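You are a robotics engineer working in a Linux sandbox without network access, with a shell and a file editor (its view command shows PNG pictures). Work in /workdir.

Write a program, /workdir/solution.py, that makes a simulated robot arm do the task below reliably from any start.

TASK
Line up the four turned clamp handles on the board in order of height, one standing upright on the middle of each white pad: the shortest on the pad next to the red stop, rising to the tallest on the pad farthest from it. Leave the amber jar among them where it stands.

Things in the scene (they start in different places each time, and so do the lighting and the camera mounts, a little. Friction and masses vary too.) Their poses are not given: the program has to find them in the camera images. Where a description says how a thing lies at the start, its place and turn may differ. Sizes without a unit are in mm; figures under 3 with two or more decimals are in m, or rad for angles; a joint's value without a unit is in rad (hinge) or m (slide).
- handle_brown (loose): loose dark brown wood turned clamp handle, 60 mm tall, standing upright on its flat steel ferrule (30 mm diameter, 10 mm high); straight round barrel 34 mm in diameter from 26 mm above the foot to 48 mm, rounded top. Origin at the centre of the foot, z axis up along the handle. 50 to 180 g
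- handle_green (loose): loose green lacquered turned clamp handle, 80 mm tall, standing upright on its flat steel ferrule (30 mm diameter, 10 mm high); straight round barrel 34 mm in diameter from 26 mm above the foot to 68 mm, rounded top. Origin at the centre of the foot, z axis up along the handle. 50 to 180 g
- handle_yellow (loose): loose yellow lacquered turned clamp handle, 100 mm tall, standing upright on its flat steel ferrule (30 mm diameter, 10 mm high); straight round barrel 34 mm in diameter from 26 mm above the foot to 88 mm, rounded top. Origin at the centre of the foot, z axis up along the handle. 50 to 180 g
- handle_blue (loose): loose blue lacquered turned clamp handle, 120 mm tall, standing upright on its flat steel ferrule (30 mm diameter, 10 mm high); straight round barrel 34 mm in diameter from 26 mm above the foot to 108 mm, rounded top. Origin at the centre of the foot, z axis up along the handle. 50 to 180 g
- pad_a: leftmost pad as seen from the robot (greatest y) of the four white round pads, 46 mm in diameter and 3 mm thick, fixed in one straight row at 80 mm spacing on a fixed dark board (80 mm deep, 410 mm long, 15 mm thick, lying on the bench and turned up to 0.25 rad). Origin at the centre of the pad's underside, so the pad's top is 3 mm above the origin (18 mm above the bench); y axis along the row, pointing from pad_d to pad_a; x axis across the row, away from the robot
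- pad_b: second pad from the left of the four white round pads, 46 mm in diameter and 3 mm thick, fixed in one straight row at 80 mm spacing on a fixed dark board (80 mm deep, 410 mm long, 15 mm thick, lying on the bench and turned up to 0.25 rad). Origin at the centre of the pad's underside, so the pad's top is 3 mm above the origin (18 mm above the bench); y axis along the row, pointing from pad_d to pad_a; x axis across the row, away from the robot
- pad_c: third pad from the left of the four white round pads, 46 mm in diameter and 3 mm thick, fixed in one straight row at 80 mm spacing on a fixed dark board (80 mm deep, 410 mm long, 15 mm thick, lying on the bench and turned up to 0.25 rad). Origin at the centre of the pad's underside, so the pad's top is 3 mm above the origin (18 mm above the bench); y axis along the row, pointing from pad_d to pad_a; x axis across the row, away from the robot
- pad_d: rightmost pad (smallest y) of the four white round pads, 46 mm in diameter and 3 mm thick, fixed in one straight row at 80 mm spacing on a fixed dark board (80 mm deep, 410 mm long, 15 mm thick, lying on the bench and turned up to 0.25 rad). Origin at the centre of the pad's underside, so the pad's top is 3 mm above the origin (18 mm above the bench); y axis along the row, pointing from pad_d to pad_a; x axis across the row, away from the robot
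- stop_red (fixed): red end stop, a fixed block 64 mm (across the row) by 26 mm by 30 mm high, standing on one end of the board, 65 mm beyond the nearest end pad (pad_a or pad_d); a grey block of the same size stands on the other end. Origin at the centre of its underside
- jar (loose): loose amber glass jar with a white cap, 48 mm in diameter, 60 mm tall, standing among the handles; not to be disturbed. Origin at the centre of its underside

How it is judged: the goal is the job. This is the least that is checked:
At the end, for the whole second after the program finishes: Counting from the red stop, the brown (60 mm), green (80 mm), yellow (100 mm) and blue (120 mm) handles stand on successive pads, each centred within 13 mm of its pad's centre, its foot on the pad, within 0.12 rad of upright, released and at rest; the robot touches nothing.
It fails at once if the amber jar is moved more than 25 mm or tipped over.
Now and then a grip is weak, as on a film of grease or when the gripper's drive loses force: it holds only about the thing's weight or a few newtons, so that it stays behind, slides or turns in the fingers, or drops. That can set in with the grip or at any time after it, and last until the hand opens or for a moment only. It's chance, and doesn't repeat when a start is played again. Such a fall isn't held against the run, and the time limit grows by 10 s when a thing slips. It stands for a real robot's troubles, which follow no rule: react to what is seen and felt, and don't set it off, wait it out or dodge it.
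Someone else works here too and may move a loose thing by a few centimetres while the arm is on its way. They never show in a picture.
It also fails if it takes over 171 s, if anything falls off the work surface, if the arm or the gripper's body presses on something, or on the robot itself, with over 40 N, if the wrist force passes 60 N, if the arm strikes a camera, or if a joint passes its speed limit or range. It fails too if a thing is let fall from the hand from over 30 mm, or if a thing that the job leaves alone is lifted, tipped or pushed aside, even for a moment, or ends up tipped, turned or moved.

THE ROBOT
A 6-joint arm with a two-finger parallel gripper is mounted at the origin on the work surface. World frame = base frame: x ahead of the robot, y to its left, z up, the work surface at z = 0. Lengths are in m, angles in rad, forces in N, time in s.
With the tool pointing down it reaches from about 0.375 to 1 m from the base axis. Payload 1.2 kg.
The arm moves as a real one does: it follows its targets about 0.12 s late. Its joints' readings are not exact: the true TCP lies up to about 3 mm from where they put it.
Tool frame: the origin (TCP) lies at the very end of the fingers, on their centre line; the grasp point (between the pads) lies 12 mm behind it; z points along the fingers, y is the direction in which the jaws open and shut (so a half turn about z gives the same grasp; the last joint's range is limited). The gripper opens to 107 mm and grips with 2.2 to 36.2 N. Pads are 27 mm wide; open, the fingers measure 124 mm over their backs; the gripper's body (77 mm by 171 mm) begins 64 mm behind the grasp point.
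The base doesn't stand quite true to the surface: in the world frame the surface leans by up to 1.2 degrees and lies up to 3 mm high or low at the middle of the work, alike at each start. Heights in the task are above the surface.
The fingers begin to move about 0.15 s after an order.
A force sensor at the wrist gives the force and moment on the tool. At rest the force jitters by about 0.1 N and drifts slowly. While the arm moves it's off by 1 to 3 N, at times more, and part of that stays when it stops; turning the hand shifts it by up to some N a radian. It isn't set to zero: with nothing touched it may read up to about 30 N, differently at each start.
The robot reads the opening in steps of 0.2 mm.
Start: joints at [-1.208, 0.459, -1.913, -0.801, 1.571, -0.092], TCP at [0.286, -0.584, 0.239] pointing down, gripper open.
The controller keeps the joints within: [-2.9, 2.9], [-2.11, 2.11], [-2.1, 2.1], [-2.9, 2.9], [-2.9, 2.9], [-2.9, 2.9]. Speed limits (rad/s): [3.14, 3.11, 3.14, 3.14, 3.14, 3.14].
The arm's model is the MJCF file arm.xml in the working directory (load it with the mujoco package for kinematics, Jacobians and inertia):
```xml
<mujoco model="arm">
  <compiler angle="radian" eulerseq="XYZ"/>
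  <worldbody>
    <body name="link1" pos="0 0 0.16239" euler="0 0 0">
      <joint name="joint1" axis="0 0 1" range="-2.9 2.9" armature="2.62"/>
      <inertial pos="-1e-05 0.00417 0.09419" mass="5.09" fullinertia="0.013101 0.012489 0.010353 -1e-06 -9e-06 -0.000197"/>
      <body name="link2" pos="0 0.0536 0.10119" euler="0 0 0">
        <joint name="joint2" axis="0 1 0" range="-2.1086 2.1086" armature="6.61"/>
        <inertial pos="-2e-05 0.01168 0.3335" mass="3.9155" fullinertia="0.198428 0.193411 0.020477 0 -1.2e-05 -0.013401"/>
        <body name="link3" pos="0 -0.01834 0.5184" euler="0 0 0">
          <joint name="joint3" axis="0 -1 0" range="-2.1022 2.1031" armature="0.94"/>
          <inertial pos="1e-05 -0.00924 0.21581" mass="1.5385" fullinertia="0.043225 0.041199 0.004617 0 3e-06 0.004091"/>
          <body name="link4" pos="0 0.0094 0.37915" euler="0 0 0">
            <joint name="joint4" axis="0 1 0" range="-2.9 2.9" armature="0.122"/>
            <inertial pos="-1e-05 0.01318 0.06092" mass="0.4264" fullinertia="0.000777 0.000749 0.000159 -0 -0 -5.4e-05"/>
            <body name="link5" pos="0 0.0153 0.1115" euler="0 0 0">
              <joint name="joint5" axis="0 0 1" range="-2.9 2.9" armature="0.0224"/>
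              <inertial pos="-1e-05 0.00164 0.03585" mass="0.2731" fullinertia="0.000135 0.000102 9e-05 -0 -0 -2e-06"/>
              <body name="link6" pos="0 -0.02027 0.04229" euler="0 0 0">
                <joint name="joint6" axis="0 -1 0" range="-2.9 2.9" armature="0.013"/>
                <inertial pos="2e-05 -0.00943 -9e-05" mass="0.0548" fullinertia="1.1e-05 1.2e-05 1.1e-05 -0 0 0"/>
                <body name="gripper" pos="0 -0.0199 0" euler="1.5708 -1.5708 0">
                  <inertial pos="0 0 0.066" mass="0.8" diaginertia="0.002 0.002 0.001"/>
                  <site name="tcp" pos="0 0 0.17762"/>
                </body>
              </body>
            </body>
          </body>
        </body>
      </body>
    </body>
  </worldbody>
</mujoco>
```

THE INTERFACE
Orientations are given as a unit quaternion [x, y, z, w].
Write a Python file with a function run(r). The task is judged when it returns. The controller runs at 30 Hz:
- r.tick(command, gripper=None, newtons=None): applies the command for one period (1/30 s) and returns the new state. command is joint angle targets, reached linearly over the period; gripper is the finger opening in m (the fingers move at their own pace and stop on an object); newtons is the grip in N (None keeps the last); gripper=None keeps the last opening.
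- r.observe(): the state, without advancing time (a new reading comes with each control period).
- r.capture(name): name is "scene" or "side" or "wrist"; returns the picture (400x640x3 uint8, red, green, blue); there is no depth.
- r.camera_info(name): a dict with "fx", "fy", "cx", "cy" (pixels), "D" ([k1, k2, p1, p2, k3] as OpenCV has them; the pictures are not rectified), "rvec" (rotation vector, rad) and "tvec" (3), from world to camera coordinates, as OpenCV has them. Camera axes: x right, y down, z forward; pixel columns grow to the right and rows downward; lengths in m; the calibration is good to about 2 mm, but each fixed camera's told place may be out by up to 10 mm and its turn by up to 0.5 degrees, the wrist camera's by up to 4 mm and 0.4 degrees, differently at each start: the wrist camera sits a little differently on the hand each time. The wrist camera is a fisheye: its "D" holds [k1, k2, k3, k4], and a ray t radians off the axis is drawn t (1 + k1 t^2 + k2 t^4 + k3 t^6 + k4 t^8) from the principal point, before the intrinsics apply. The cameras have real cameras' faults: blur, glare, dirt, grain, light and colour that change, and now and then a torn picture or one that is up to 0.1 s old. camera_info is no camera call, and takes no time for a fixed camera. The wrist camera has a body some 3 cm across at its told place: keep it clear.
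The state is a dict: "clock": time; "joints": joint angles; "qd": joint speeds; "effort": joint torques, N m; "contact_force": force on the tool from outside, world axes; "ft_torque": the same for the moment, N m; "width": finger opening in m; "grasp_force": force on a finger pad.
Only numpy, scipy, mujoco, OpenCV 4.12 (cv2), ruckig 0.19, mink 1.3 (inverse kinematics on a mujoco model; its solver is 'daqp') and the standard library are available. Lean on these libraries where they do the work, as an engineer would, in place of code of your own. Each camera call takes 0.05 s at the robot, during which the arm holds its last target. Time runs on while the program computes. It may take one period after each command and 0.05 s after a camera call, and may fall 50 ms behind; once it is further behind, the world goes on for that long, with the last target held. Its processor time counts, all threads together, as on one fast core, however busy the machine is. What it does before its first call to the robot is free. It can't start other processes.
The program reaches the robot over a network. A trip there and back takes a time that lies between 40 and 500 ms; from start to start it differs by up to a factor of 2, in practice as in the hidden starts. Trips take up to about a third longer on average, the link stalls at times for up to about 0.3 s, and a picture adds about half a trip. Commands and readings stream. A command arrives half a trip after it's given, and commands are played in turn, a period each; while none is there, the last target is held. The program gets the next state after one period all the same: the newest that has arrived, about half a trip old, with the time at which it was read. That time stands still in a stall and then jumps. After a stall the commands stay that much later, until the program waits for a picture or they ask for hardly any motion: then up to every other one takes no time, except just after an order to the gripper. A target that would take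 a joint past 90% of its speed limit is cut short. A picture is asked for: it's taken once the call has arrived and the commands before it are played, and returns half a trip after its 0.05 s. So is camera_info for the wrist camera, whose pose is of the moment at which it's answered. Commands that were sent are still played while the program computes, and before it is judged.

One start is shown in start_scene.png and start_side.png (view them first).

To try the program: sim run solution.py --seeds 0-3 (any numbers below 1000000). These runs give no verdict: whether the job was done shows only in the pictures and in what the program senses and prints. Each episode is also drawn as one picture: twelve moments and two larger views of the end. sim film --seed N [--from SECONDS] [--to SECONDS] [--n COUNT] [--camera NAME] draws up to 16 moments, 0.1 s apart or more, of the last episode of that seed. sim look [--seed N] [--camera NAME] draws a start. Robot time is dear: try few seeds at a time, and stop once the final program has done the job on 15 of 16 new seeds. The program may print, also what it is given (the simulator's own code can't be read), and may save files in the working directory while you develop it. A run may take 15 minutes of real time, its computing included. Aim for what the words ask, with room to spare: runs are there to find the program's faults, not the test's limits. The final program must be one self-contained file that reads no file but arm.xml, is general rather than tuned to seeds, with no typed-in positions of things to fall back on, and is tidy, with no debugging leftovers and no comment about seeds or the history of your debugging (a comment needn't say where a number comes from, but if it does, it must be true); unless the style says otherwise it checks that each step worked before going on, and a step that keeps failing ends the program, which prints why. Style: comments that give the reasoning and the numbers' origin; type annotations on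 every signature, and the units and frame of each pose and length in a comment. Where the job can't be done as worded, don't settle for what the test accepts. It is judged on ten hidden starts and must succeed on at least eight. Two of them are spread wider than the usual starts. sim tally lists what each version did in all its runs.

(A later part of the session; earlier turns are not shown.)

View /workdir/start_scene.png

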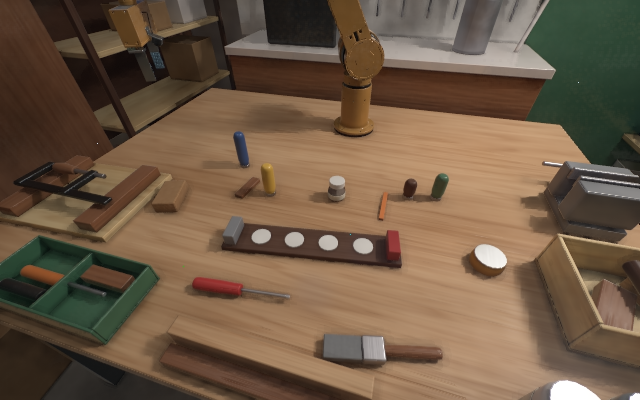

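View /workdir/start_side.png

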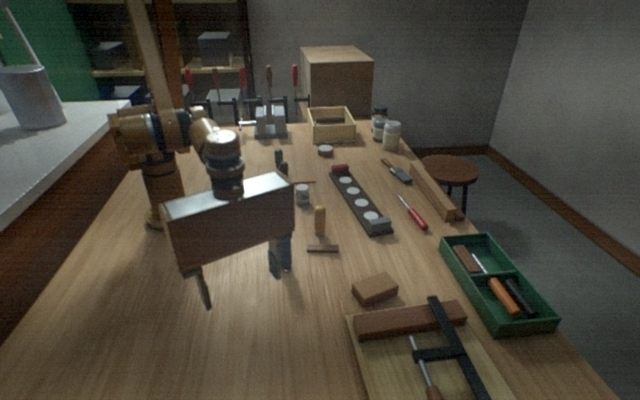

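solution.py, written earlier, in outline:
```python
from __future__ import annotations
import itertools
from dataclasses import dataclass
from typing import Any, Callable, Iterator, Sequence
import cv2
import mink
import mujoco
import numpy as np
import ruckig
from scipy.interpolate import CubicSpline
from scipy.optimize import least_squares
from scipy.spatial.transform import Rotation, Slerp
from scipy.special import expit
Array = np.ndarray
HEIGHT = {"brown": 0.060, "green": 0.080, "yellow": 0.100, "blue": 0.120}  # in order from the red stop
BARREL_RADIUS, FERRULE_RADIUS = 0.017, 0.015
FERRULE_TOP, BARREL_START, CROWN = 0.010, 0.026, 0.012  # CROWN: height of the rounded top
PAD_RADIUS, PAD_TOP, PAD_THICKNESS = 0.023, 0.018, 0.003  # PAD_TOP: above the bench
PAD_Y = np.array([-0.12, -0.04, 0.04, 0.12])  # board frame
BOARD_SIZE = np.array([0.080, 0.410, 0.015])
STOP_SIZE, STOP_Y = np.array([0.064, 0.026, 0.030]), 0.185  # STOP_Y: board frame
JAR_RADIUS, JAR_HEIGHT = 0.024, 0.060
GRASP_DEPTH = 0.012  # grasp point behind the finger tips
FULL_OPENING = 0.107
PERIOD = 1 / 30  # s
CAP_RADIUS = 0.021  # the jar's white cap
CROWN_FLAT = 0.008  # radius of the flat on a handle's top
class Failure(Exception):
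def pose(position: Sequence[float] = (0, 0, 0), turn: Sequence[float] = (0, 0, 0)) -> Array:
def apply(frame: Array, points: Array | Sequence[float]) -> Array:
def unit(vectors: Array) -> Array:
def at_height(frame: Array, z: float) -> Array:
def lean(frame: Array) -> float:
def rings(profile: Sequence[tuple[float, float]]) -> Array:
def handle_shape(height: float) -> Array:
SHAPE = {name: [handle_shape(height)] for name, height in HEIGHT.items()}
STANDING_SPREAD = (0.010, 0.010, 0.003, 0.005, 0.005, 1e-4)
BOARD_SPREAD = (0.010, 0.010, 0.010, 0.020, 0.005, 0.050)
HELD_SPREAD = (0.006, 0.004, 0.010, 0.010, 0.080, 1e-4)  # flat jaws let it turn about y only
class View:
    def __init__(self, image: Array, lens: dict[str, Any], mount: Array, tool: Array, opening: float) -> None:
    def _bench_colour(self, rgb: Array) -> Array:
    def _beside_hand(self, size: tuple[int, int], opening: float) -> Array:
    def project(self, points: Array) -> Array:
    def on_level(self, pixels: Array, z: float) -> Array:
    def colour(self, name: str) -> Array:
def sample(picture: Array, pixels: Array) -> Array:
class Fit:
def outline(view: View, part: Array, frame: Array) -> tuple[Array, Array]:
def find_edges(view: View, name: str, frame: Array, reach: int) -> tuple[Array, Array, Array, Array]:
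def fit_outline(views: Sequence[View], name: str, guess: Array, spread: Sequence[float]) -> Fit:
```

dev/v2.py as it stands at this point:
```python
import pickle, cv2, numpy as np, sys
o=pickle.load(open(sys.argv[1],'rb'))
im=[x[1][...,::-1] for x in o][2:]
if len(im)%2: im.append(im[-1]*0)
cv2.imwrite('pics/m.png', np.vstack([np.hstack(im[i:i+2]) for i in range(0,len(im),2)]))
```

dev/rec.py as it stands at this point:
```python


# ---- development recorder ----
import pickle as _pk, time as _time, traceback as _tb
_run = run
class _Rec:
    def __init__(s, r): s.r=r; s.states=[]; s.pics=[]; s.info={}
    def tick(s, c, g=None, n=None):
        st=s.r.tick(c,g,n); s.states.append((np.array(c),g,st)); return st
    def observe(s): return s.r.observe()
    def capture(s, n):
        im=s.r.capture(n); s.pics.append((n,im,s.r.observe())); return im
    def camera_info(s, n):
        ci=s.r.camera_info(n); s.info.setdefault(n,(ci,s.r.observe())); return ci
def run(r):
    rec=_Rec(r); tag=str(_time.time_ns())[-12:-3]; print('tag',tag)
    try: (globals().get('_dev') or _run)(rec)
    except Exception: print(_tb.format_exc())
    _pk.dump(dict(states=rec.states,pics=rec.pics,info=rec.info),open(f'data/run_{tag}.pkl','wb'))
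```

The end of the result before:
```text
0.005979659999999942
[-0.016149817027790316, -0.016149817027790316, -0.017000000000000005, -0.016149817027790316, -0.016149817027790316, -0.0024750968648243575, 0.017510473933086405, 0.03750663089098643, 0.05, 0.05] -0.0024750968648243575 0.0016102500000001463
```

```bash
cd /workdir; sim run dev/run.py --seeds 3
```

```text
seed 3: ran (72.14 s, 2.29 s of it while the program computed)
  peaks (forces smoothed over 0.04 s; joint_speed as a share of its limit): {'wrist_N': 16.92, 'joint_speed': 0.64}; upsets: ['handle_brown was moved 25 mm at 48.8 s']
  printed:
    tag 718058170
       9.6 s  blue [ 0.4681  0.3665 -0.0033] 0.86 204
       9.6 s  yellow [ 0.5168  0.0707 -0.0012] 0.72 200
       9.6 s  green [ 0.5105 -0.0104 -0.0026] 0.66 92
       9.6 s  brown [ 0.3787 -0.2975 -0.0032] 0.68 1533
       9.6 s  board [ 0.6327 -0.1061  0.0178] jar [ 0.4106  0.0026 -0.0015]
       9.6 s  blue
       9.6 s    plan cost 0.00 0.085 [ 0.55  0.74 -1.42  2.2  -1.61 -0.11]
      12.5 s    relocate blue [-1.3  0.6 -2.8] 0.61
      12.5 s    plan cost 0.00 0.085 [ 0.55  0.74 -1.42  2.2  -1.61 -0.11]
      12.8 s    route 0.18 [0.085 0.    0.5   0.039]
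      14.5 s    relocate blue [-0.2  0.4  1.6] 0.80
      15.8 s    width 0.0336
      16.1 s    in hand [ 8.9 -0.3 -3.6] [-0.003 -0.17  -0.   ] 0.57 w 0.0336 f 15.0
      16.1 s    in hand [-0.1 -0.1 -2.7] [ 0.001  0.008 -0.   ] 0.47 w 0.0336 f 15.0
      18.0 s    in hand [-0.2  0.   8.7] [ 0. -0. -0.] 0.50 w 0.0336 f 15.0
      18.0 s    in hand [-0.6 -0.1  0.8] [-0.002  0.009  0.   ] 0.57 w 0.0336 f 15.0
      21.1 s    in hand [ 0.6 -0.1 -2.5] [-0.001  0.04  -0.   ] 0.67 w 0.0336 f 15.0
      21.1 s    in hand [ 1.  -0.1 -3. ] [-0.001  0.036 -0.   ] 0.63 w 0.0336 f 15.0
      21.1 s    board [-1.4  2.3 -0.3] 1.00
      24.1 s    touched False -3.1 cmd -6.0
      26.3 s    relocate blue [-0.  -0.2 -4.1] 0.89
      26.3 s  yellow
      26.3 s    plan cost 0.35 0.06 [ 0.    0.63 -1.66  2.08 -1.62 -0.13]
      27.9 s    relocate yellow [ 0.   1.7 -3.3] 0.91
      27.9 s    plan cost 0.35 0.06 [ 0.01  0.63 -1.66  2.08 -1.62 -0.13]
      28.3 s    route 0.26 [0.085 0.    0.35  0.016]
      30.1 s    relocate yellow [ 1.1  0.3 -0.3] 0.92
      31.3 s    width 0.0334
      31.6 s    in hand [ 0.5 -0.1 -0.5] [0.    0.022 0.   ] 0.63 w 0.0334 f 15.0
      31.6 s    in hand [ 0.  -0.   0.1] [0.    0.024 0.   ] 0.63 w 0.0334 f 15.0
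      33.5 s    in hand [ 6.2 -0.6 -5.2] [-0.    -0.122 -0.   ] 0.70 w 0.0334 f 15.0
      33.5 s    in hand [ 0.8 -0.4 -1.7] [0.    0.023 0.   ] 0.63 w 0.0334 f 15.0
      35.7 s    in hand [-0.1 -0.  -6.1] [ 0.003 -0.006  0.   ] 0.77 w 0.0334 f 15.0
      35.7 s    in hand [-0.1 -0.  -6.1] [ 0.003 -0.007 -0.   ] 0.80 w 0.0334 f 15.0
      35.7 s    board [-0.1 -0.1  0.4] 0.91
      38.5 s    touched False -3.1 cmd -6.0
      40.9 s    relocate yellow [-1.2  0.1 -5.4] 0.86
      40.9 s  green
      40.9 s    plan cost 0.20 0.085 [-0.16  0.62 -1.69  2.06 -1.62 -0.13]
      42.6 s    relocate green [ 2.3  0.8 -5.4] 0.88
      42.6 s    plan cost 0.20 0.085 [-0.15  0.62 -1.68  2.06 -1.62 -0.13]
      43.0 s    route 0.15 [0.045 0.03  0.65  0.032]
      44.9 s    relocate green [-1.3  1.   3.7] 0.83
      46.3 s    width 0.0334
      46.7 s    in hand [0.1 0.4 0.3] [ 0.002  0.01  -0.   ] 0.40 w 0.0334 f 15.0
      46.7 s    in hand [-2.2  0.7  2.5] [ 0.001  0.038 -0.   ] 0.40 w 0.0334 f 15.0
      48.1 s    in hand [ 1.  -0.1 -1.8] [0.    0.019 0.   ] 0.37 w 0.0334 f 15.0
      48.1 s    in hand [ 1.  -0.1 -1.8] [0.    0.019 0.   ] 0.37 w 0.0334 f 15.0
      50.3 s    in hand [-2.3 -0.4 -6. ] [ 0.003  0.134 -0.   ] 0.50 w 0.0334 f 15.0
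      50.3 s    in hand [-0.8  0.1 -4.4] [ 0.005  0.015 -0.   ] 0.67 w 0.0334 f 15.0
      50.3 s    board [ 0.6  0.5 -0.3] 0.72
      52.4 s    touched True -3.1 cmd -6.0
      55.2 s    relocate green [-0.8  0.1 -2.1] 0.88
      55.2 s  brown
      55.2 s    plan cost 0.95 0.085 [-0.81  0.57 -1.78  2.01 -1.62 -0.14]
      57.2 s    relocate brown [-12.   22.1  -1.4] 0.52
      57.2 s    plan cost 0.95 0.085 [-0.8   0.54 -1.84  1.98 -1.62 -0.15]
      57.8 s    route 0.12 [0.045 0.    0.35  0.022]
      59.9 s    relocate brown [ 2.  -0.4  0.7] 0.72
      61.2 s    width 0.0334
      61.6 s    in hand [-3.3  0.  -0.7] [-0.     0.137  0.   ] 0.73 w 0.0334 f 15.0
      61.6 s    in hand [-2.3  0.6  1.2] [0.    0.019 0.   ] 0.83 w 0.0334 f 15.0
      63.1 s    in hand [-0.5 -0.3 -0.3] [-0.001  0.027  0.   ] 0.83 w 0.0334 f 15.0
      63.1 s    in hand [-0.6 -0.4 -0.3] [-0.001  0.03   0.   ] 0.83 w 0.0334 f 15.0
      65.7 s    in hand [  3.1   0.1 -14.3] [-0.     0.056 -0.   ] 0.40 w 0.0334 f 15.0
      65.7 s    in hand [-0.   0.1 -0.1] [ 0.    -0.001  0.   ] 0.73 w 0.0334 f 15.0
      65.7 s    board [ 0.8  0.6 -0.5] 0.70
      67.8 s    touched True -0.5 cmd -4.4
      70.6 s    relocate brown [-10.   36.3  -0.9] 0.20
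seed 3 drawn, picture: /workdir/pics/film_9_3.png
1 run
```

```bash
cd /workdir; cat > dev/show.py <<'E'
import pickle,sys,cv2,numpy as np,glob
f=sys.argv[1]; o=pickle.load(open(f'data/run_{f}.pkl','rb'))
t0,t1=(float(x) for x in sys.argv[2:4]) if len(sys.argv)>2 else (0,1e9)
ims=[]
for n,im,s in o['pics']:
    if t0<=s['clock']<=t1:
        im=im[...,::-1].copy(); cv2.putText(im,f"{s['clock']:.1f}",(5,25),0,.8,(255,255,255),2); ims.append(im)
c=4 if len(ims)>6 else 2
while len(ims)%c: ims.append(ims[0]*0)
m=np.vstack([np.hstack(ims[i:i+c]) for i in range(0,len(ims),c)])
if c==4: m=cv2.resize(m,None,fx=.72,fy=.72,interpolation=cv2.INTER_AREA)
cv2.imwrite('pics/m.png',m)
E
python dev/show.py 718058170 11 100
```

View /workdir/pics/m.png

View /workdir/pics/film_9_3.png

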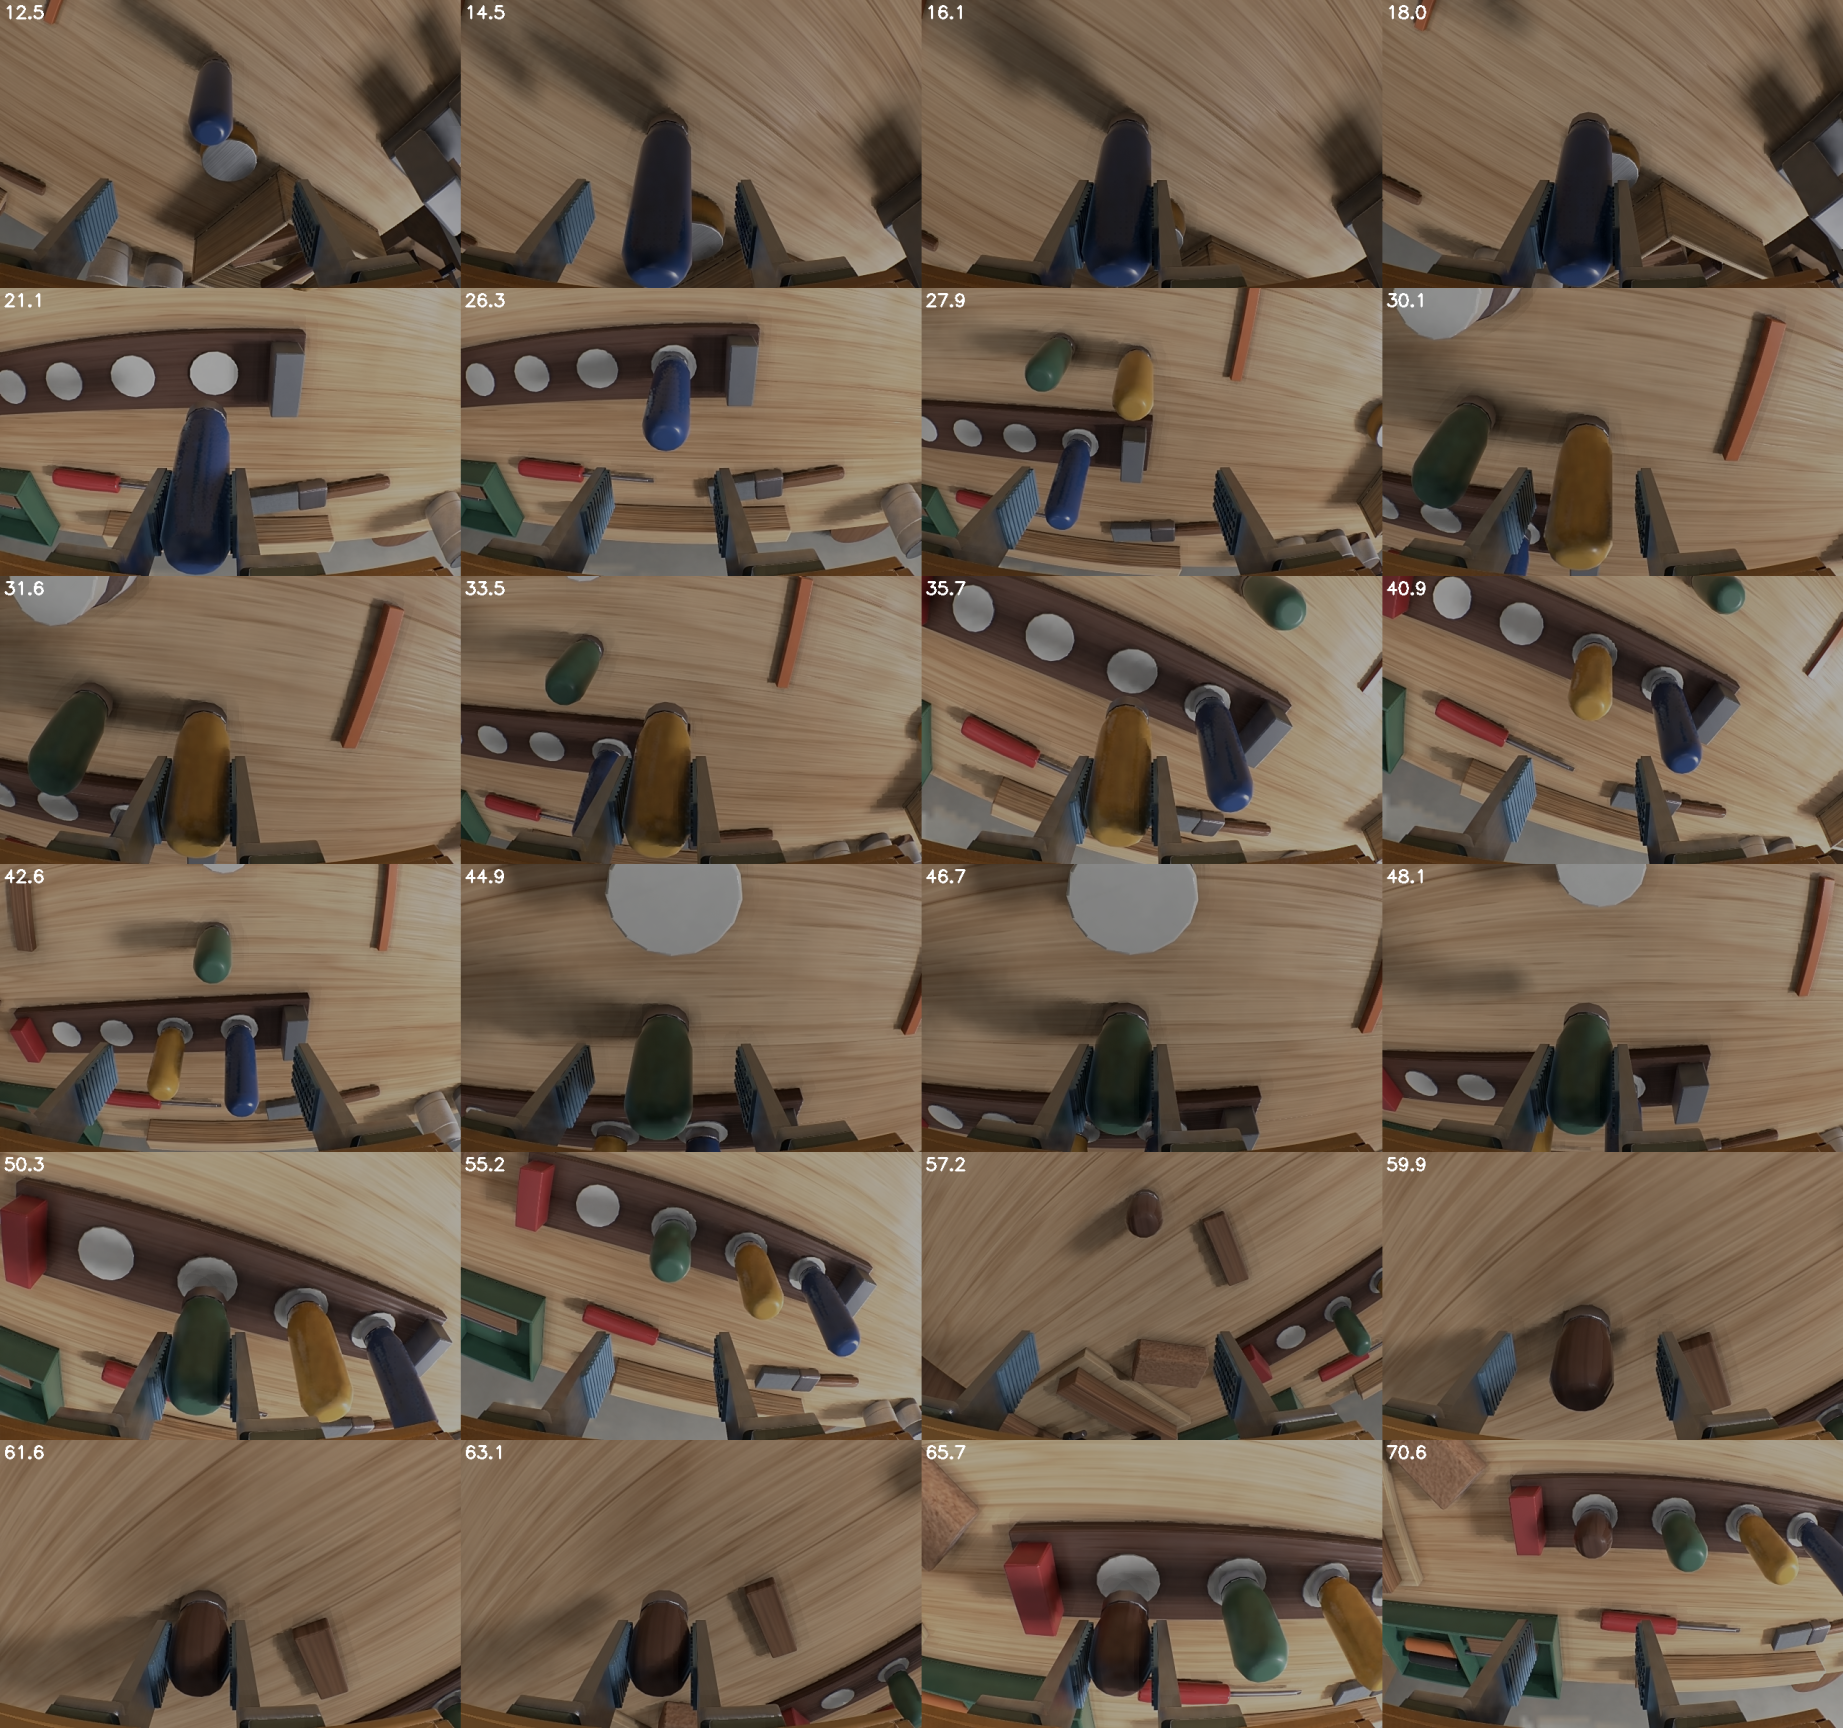

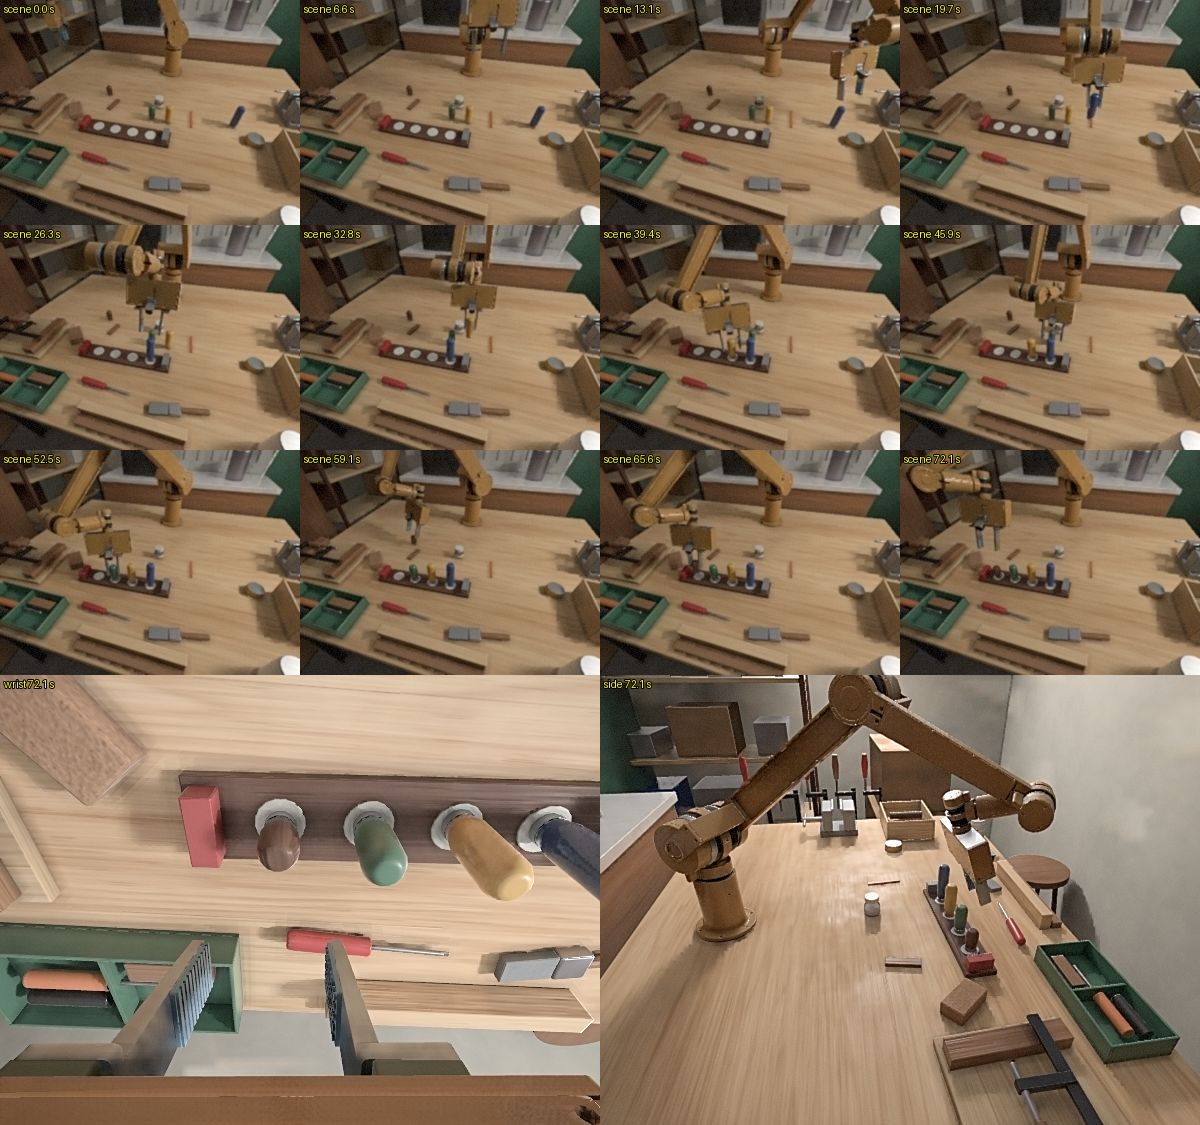

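```bash
cd /workdir; cat > dev/lib.py <<'E'
import sys,pickle,glob,time; sys.path.insert(0,'.')
from solution import *
np.set_printoptions(precision=4,suppress=True,linewidth=170)
K=Kinematics()
def load(tag):
    o=pickle.load(open(f'data/run_{tag}.pkl','rb')); ci,s=o['info']['wrist']
    mount=np.linalg.inv(K.forward(s['joints']))@np.linalg.inv(pose(ci['tvec'],ci['rvec']))
    vs={}
    for n,im,s in o['pics']:
        if n=='wrist':
            v=View(im,ci,mount,K.forward(s['joints']),s['width']); v.im=im; vs[round(s['clock'],1)]=v
    return o,vs
def crop(v,name,T,S=3,w=130,h=260,edges=True):
    c=v.project(apply(T,[(0,0,HEIGHT.get(name,.06)*.62)]))[0]
    im=cv2.resize(cv2.getRectSubPix(v.im[...,::-1].copy(),(w,h),tuple(c)),None,fx=S,fy=S,interpolation=cv2.INTER_CUBIC)
    im=(255*np.clip(im/np.percentile(im,99),0,1)**.75).astype(np.uint8)
    f=lambda u: tuple((((u-c+(w/2,h/2))*S-.5)*16).astype(int))
    p,n,e,ok=find_edges(v,name,T,3)
    for u in v.project(apply(T,p)): cv2.circle(im,f(u),12,(255,0,255),-1,cv2.LINE_AA,4)
    if edges:
        for u in e[ok]: cv2.circle(im,f(u),12,(0,255,0),-1,cv2.LINE_AA,4)
    return im
def trace(o,t0,t1,step=1):
    for c,g,s in [x for x in o['states'] if t0<=x[2]['clock']<=t1][::step]:
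        print(f"{s['clock']:.2f} cmd z {K.forward(c)[2,3]*1e3:.1f} at {K.forward(s['joints'])[:3,3]*1e3} F {s['contact_force'].round(1)} M {s['ft_torque'].round(2)} w {s['width']*1e3:.1f} gf {s['grasp_force']:.1f} {g}")
E
cat > dev/t2.py <<'E'
exec(open('dev/lib.py').read())
o,vs=load('718058170'); trace(o,23.2,25,2); trace(o,66.8,69,2); trace(o,14.5,16,2)
ims=[]
for t,name in [(14.5,'blue'),(30.1,'yellow'),(44.9,'green'),(59.9,'brown'),(21.1,'blue'),(35.7,'yellow'),(50.3,'green'),(65.7,'brown')]:
    v=vs[t]; grip=pose((0,0,GRIP_HEIGHT[name]))@tool_turn(0,.35)@pose((0,0,.012))
    f=fit_outline([v],name,v.tool@np.linalg.inv(grip),STANDING_SPREAD); print(name,(grip@np.linalg.inv(v.tool)@f.pose)[:3,3]*1e3,f.support); ims.append(crop(v,name,f.pose))
cv2.imwrite('pics/m.png',np.vstack([np.hstack(ims[:4]),np.hstack(ims[4:])]))
E
python dev/t2.py
```

View /workdir/pics/m.png

```text
23.22 cmd z 93.7 at [631.7658  16.4175  97.5962] F [ 4.4  0.  -1.1] M [ 0.01  0.28 -0.01] w 33.6 gf 15.0 None
23.29 cmd z 92.9 at [631.7062  16.4437  96.6562] F [ 4.3 -0.1 -1.3] M [ 0.01  0.27 -0.  ] w 33.6 gf 15.0 None
23.35 cmd z 92.1 at [631.6873  16.439   95.8542] F [ 4.4 -0.6 -1.2] M [-0.    0.27 -0.02] w 33.6 gf 15.0 None
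23.42 cmd z 91.3 at [631.6355  16.4444  94.9135] F [ 4.2 -0.4 -1.6] M [-0.01  0.27 -0.01] w 33.6 gf 15.0 None
23.49 cmd z 90.5 at [631.5911  16.4449  93.9084] F [ 4.1 -0.2 -1.4] M [-0.01  0.28 -0.01] w 33.6 gf 15.0 None
23.56 cmd z 89.7 at [631.5828  16.4586  93.0703] F [ 4.   0.1 -1.4] M [-0.    0.27 -0.  ] w 33.6 gf 15.0 None
23.62 cmd z 88.9 at [631.5924  16.439   92.389 ] F [ 4.3 -0.1 -1.3] M [-0.    0.26 -0.01] w 33.6 gf 15.0 None
23.69 cmd z 88.1 at [631.6034  16.4395  91.485 ] F [ 3.8 -0.2 -1.2] M [-0.    0.28 -0.01] w 33.6 gf 15.0 None
23.76 cmd z 87.3 at [631.6049  16.4319  90.6924] F [ 4.1 -0.  -1.2] M [0.01 0.26 0.01] w 33.6 gf 15.0 None
23.82 cmd z 86.5 at [631.6036  16.4383  89.9921] F [ 3.9  0.1 -1.1] M [ 0.    0.28 -0.01] w 33.6 gf 15.0 None
23.88 cmd z 85.7 at [631.5997  16.4279  89.2003] F [ 3.9  0.1 -0.9] M [ 0.    0.28 -0.02] w 33.6 gf 15.0 None
23.95 cmd z 84.9 at [631.6146  16.4173  88.4251] F [ 3.9  0.1 -0.9] M [ 0.    0.28 -0.  ] w 33.6 gf 15.0 None
24.01 cmd z 84.3 at [631.6035  16.4399  87.6958] F [ 4.1 -0.1 -1.1] M [-0.    0.27 -0.01] w 33.6 gf 15.0 None
24.08 cmd z 84.3 at [631.6013  16.432   86.7878] F [ 4.3  0.1 -1.3] M [ 0.01  0.28 -0.01] w 33.6 gf 15.0 None
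24.16 cmd z 84.3 at [631.6138  16.4267  85.8893] F [ 3.9 -0.4 -1.5] M [-0.01  0.28  0.  ] w 33.6 gf 15.0 None
24.23 cmd z 84.3 at [631.578   16.4361  85.0992] F [ 3.6 -0.1 -1.3] M [ 0.01  0.29 -0.  ] w 33.6 gf 15.0 None
24.29 cmd z 84.3 at [631.5513  16.4344  84.5011] F [ 3.6  0.  -1.3] M [-0.    0.28 -0.01] w 33.6 gf 15.0 0.06
24.35 cmd z 84.3 at [631.5438  16.4473  84.2905] F [ 3.9  0.2 -1.3] M [0.01 0.28 0.  ] w 33.6 gf 15.0 None
24.42 cmd z 84.3 at [631.5683  16.4424  84.2651] F [ 3.8  0.1 -1.3] M [-0.    0.27  0.  ] w 33.6 gf 15.0 None
24.47 cmd z 84.3 at [631.5735  16.4286  84.2625] F [ 3.8 -0.1 -1. ] M [-0.    0.28  0.  ] w 33.6 gf 15.0 None
24.54 cmd z 84.3 at [631.5768  16.4484  84.245 ] F [ 3.8  0.  -1.3] M [ 0.01  0.29 -0.01] w 33.6 gf 15.0 None
24.60 cmd z 84.3 at [631.5974  16.4264  84.2601] F [3.8 0.  0.3] M [ 0.02  0.19 -0.01] w 34.4 gf 0.0 None
24.68 cmd z 84.3 at [631.6088  16.4237  84.2965] F [ 3.8 -0.1  0.3] M [0.   0.18 0.01] w 46.6 gf 0.0 None
24.76 cmd z 84.3 at [631.6011  16.4219  84.2641] F [ 3.7 -0.1  0.3] M [ 0.    0.19 -0.02] w 56.9 gf 0.0 None
24.82 cmd z 84.3 at [631.5861  16.4294  84.2617] F [3.8 0.  0.2] M [0.01 0.19 0.01] w 59.3 gf 0.0 None
24.88 cmd z 85.1 at [631.5976  16.4432  84.2794] F [3.7 0.  0.2] M [-0.01  0.17  0.  ] w 59.7 gf 0.0 None
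24.95 cmd z 87.9 at [631.5859  16.4204  84.2621] F [3.8 0.  0.2] M [ 0.    0.18 -0.02] w 59.9 gf 0.0 None
66.83 cmd z 47.7 at [ 643.7001 -222.978    49.2205] F [ 3.6 -0.2 -0.2] M [-0.01  0.24  0.  ] w 33.4 gf 15.0 None
66.90 cmd z 46.9 at [ 643.7374 -223.0011   49.2174] F [ 3.8 -0.1 -0.4] M [-0.01  0.25  0.01] w 33.4 gf 15.0 None
66.97 cmd z 46.1 at [ 643.8273 -223.0606   49.1579] F [ 3.9 -0.2 -0.2] M [-0.    0.25  0.01] w 33.4 gf 15.0 None
67.02 cmd z 45.3 at [ 643.9816 -223.1359   49.1242] F [ 3.9 -0.2 -0.1] M [-0.    0.23 -0.  ] w 33.4 gf 15.0 None
67.08 cmd z 44.5 at [ 644.1067 -223.1961   48.7403] F [ 4.  -0.1 -0.1] M [-0.    0.23 -0.  ] w 33.4 gf 15.0 None
67.17 cmd z 43.7 at [ 644.1716 -223.2316   47.7464] F [ 3.8 -0.1 -0.4] M [-0.    0.22 -0.01] w 33.4 gf 15.0 None
67.22 cmd z 42.9 at [ 644.1913 -223.2274   46.912 ] F [ 3.9  0.1 -0.3] M [-0.    0.22 -0.01] w 33.4 gf 15.0 None
67.29 cmd z 42.1 at [ 644.1549 -223.2227   45.9501] F [ 3.8 -0.3  0.2] M [-0.02  0.23  0.  ] w 33.4 gf 15.0 None
67.36 cmd z 41.3 at [ 644.0422 -223.1777   44.9882] F [ 3.7 -0.1  0.1] M [-0.    0.24 -0.01] w 33.4 gf 15.0 None
67.41 cmd z 40.5 at [ 643.9733 -223.1217   44.3303] F [ 3.7 -0.5 -0.1] M [ 0.    0.24 -0.01] w 33.4 gf 15.0 None
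67.49 cmd z 39.7 at [ 643.8962 -223.0854   43.257 ] F [ 4.  -0.  -0.6] M [-0.02  0.25 -0.01] w 33.4 gf 15.0 None
67.56 cmd z 38.9 at [ 643.8539 -223.0956   42.4316] F [ 4.3  0.5 -0.4] M [-0.01  0.24 -0.01] w 33.4 gf 15.0 None
67.62 cmd z 38.1 at [ 643.8416 -223.0608   41.6493] F [ 4.  -0.1 -0.2] M [-0.    0.24  0.01] w 33.4 gf 15.0 None
67.68 cmd z 37.3 at [ 643.795  -223.0466   40.9719] F [3.2 0.1 5.2] M [-0.08 -0.05 -0.02] w 33.4 gf 15.0 None
67.76 cmd z 37.1 at [ 643.7705 -223.0369   40.9418] F [ 3.2 -0.4  8.3] M [-0.09 -0.2  -0.  ] w 33.4 gf 15.0 None
67.83 cmd z 37.1 at [ 643.7776 -223.0216   40.9038] F [ 2.7 -0.3 10.7] M [-0.08 -0.26 -0.01] w 33.4 gf 15.0 None
67.90 cmd z 37.1 at [ 643.8023 -223.0113   40.8792] F [ 1.6 -0.3 14.4] M [-0.08 -0.31 -0.02] w 33.4 gf 15.0 None
67.96 cmd z 37.1 at [ 643.8411 -223.0299   40.8746] F [ 0.6 -0.2 16.6] M [-0.07 -0.29 -0.01] w 33.4 gf 15.0 None
68.03 cmd z 37.1 at [ 643.83   -223.0209   40.8748] F [ 0.6 -0.1 16.8] M [-0.05 -0.3  -0.01] w 33.4 gf 15.0 None
68.09 cmd z 37.1 at [ 643.8302 -223.028    40.8716] F [ 0.7 -0.2 16.7] M [-0.06 -0.3  -0.  ] w 33.4 gf 15.0 None
68.17 cmd z 37.1 at [ 643.8573 -222.993    40.8756] F [ 0.6 -0.1 16.9] M [-0.04 -0.28 -0.01] w 33.4 gf 15.0 None
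68.23 cmd z 37.1 at [ 643.8258 -223.0373   40.8863] F [ 0.5  0.  17. ] M [-0.03 -0.27 -0.  ] w 33.4 gf 15.0 None
68.29 cmd z 37.1 at [ 643.8544 -223.0249   40.8719] F [ 0.5 -0.2 17. ] M [-0.06 -0.28 -0.01] w 33.4 gf 15.0 None
68.35 cmd z 37.1 at [ 643.8589 -223.0062   40.8705] F [ 0.5 -0.1 17.1] M [-0.06 -0.28  0.  ] w 33.4 gf 15.0 None
68.43 cmd z 37.1 at [ 643.8373 -223.005    40.8576] F [ 0.4 -0.2 16.9] M [-0.03 -0.27 -0.  ] w 33.4 gf 15.0 None
68.50 cmd z 37.1 at [ 643.8437 -223.0254   40.8724] F [ 0.5 -0.2 17. ] M [-0.04 -0.27 -0.01] w 33.4 gf 15.0 None
68.57 cmd z 37.1 at [ 643.8489 -223.0074   40.8666] F [ 0.5  0.  16.9] M [-0.05 -0.27 -0.  ] w 33.4 gf 15.0 None
68.63 cmd z 37.1 at [ 643.941  -223.0371   40.7363] F [3.3 1.2 2.9] M [0.12 0.12 0.04] w 33.6 gf 0.2 None
68.70 cmd z 37.1 at [ 644.5201 -223.405    38.7876] F [ 3.6 -0.1 -0.4] M [-0.02  0.2   0.  ] w 41.8 gf 0.0 None
68.76 cmd z 37.1 at [ 644.0311 -223.1324   37.4918] F [4.  0.  0.4] M [-0.01  0.2   0.  ] w 52.5 gf 0.0 None
68.81 cmd z 37.1 at [ 643.7835 -223.       36.8093] F [ 4.1 -0.1  0.9] M [ 0.    0.2  -0.01] w 57.3 gf 0.0 None
68.89 cmd z 37.1 at [ 643.6952 -222.9479   36.5339] F [ 4.  -0.3  0.5] M [-0.01  0.18 -0.  ] w 59.5 gf 0.0 None
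68.97 cmd z 37.9 at [ 643.6922 -222.9522   36.5217] F [ 4.1 -0.2  0.6] M [-0.    0.18 -0.01] w 59.9 gf 0.0 None
14.58 cmd z 62.7 at [470.0819 369.6934  62.8006] F [ 3.9 -0.2  0.1] M [-0.15  0.14 -0.01] w 85.0 gf 0.0 None
14.65 cmd z 63.3 at [470.0581 369.7012  62.8114] F [ 3.9 -0.2  0.1] M [-0.13  0.14 -0.  ] w 85.0 gf 0.0 None
14.72 cmd z 64.2 at [470.0421 369.6955  62.8084] F [ 3.8 -0.   0.1] M [-0.14  0.14 -0.01] w 85.0 gf 0.0 None
14.79 cmd z 64.3 at [470.0399 369.7013  62.8046] F [ 3.8 -0.  -0. ] M [-0.14  0.14 -0.  ] w 85.0 gf 0.0 None
14.85 cmd z 64.3 at [470.0661 369.6704  62.8219] F [ 3.7 -0.2  0.1] M [-0.13  0.12 -0.01] w 85.0 gf 0.0 None
14.92 cmd z 64.3 at [469.9986 369.7917  62.8895] F [ 3.7 -0.4 -0.2] M [-0.14  0.12  0.01] w 85.0 gf 0.0 None
14.99 cmd z 64.3 at [469.6974 369.8437  63.3438] F [ 3.7 -0.2 -0. ] M [-0.14  0.14  0.02] w 85.0 gf 0.0 None
15.06 cmd z 64.3 at [469.5982 369.9413  63.7791] F [ 3.5 -0.5  0.1] M [-0.14  0.14  0.  ] w 85.0 gf 0.0 None
15.10 cmd z 64.3 at [469.5722 369.9383  63.9295] F [ 3.6 -0.5  0.2] M [-0.15  0.15 -0.01] w 85.0 gf 0.0 None
15.17 cmd z 64.3 at [469.5512 369.9413  64.0548] F [ 3.8 -0.3  0.2] M [-0.15  0.15  0.  ] w 85.0 gf 0.0 None
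15.26 cmd z 64.3 at [469.5058 369.9407  64.1015] F [ 3.8 -0.4  0.1] M [-0.13  0.14  0.01] w 85.0 gf 0.0 None
15.32 cmd z 64.3 at [469.5607 369.9524  64.1302] F [ 3.7 -0.3  0.1] M [-0.14  0.13  0.  ] w 84.8 gf 0.0 None
15.39 cmd z 64.3 at [469.608  369.9787  64.1708] F [ 3.9 -0.3  0.2] M [-0.14  0.14  0.  ] w 75.0 gf 0.0 None
15.44 cmd z 64.3 at [469.6421 370.0097  64.2191] F [ 3.8 -0.7 -0. ] M [-0.14  0.14 -0.  ] w 65.7 gf 0.0 None
15.52 cmd z 64.3 at [469.708  370.0093  64.2619] F [ 4.  -0.5  0.1] M [-0.14  0.13  0.01] w 50.3 gf 0.0 None
15.59 cmd z 64.3 at [469.731  370.0225  64.2966] F [ 3.9 -0.6  0. ] M [-0.14  0.13  0.01] w 34.6 gf 0.0 None
15.66 cmd z 64.3 at [469.7507 370.0229  64.2905] F [ 3.9 -0.5  0. ] M [-0.15  0.15  0.01] w 33.6 gf 15.0 None
15.72 cmd z 64.3 at [469.7483 370.0264  64.3006] F [ 3.9 -0.5 -0.2] M [-0.16  0.13  0.  ] w 33.6 gf 15.0 None
15.79 cmd z 64.3 at [469.7388 370.0167  64.2915] F [ 3.9 -0.3 -0.1] M [-0.16  0.15  0.01] w 33.6 gf 15.0 None
blue [-0.3028  0.5203  1.7441] 0.78
yellow [ 1.2169  0.1306 -0.0558] 0.9019607843137255
green [-1.3379  0.9692  3.403 ] 0.8269230769230769
brown [1.9599 0.911  0.4143] 0.671875
blue [ 0.8036 -0.0742 -3.0396] 0.7
yellow [-1.1695 -0.195  -3.6757] 0.7333333333333333
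green [-2.5374  0.7938 -1.2691] 0.6333333333333333
brown [-2.7776  0.4907  1.7346] 0.7666666666666667
```

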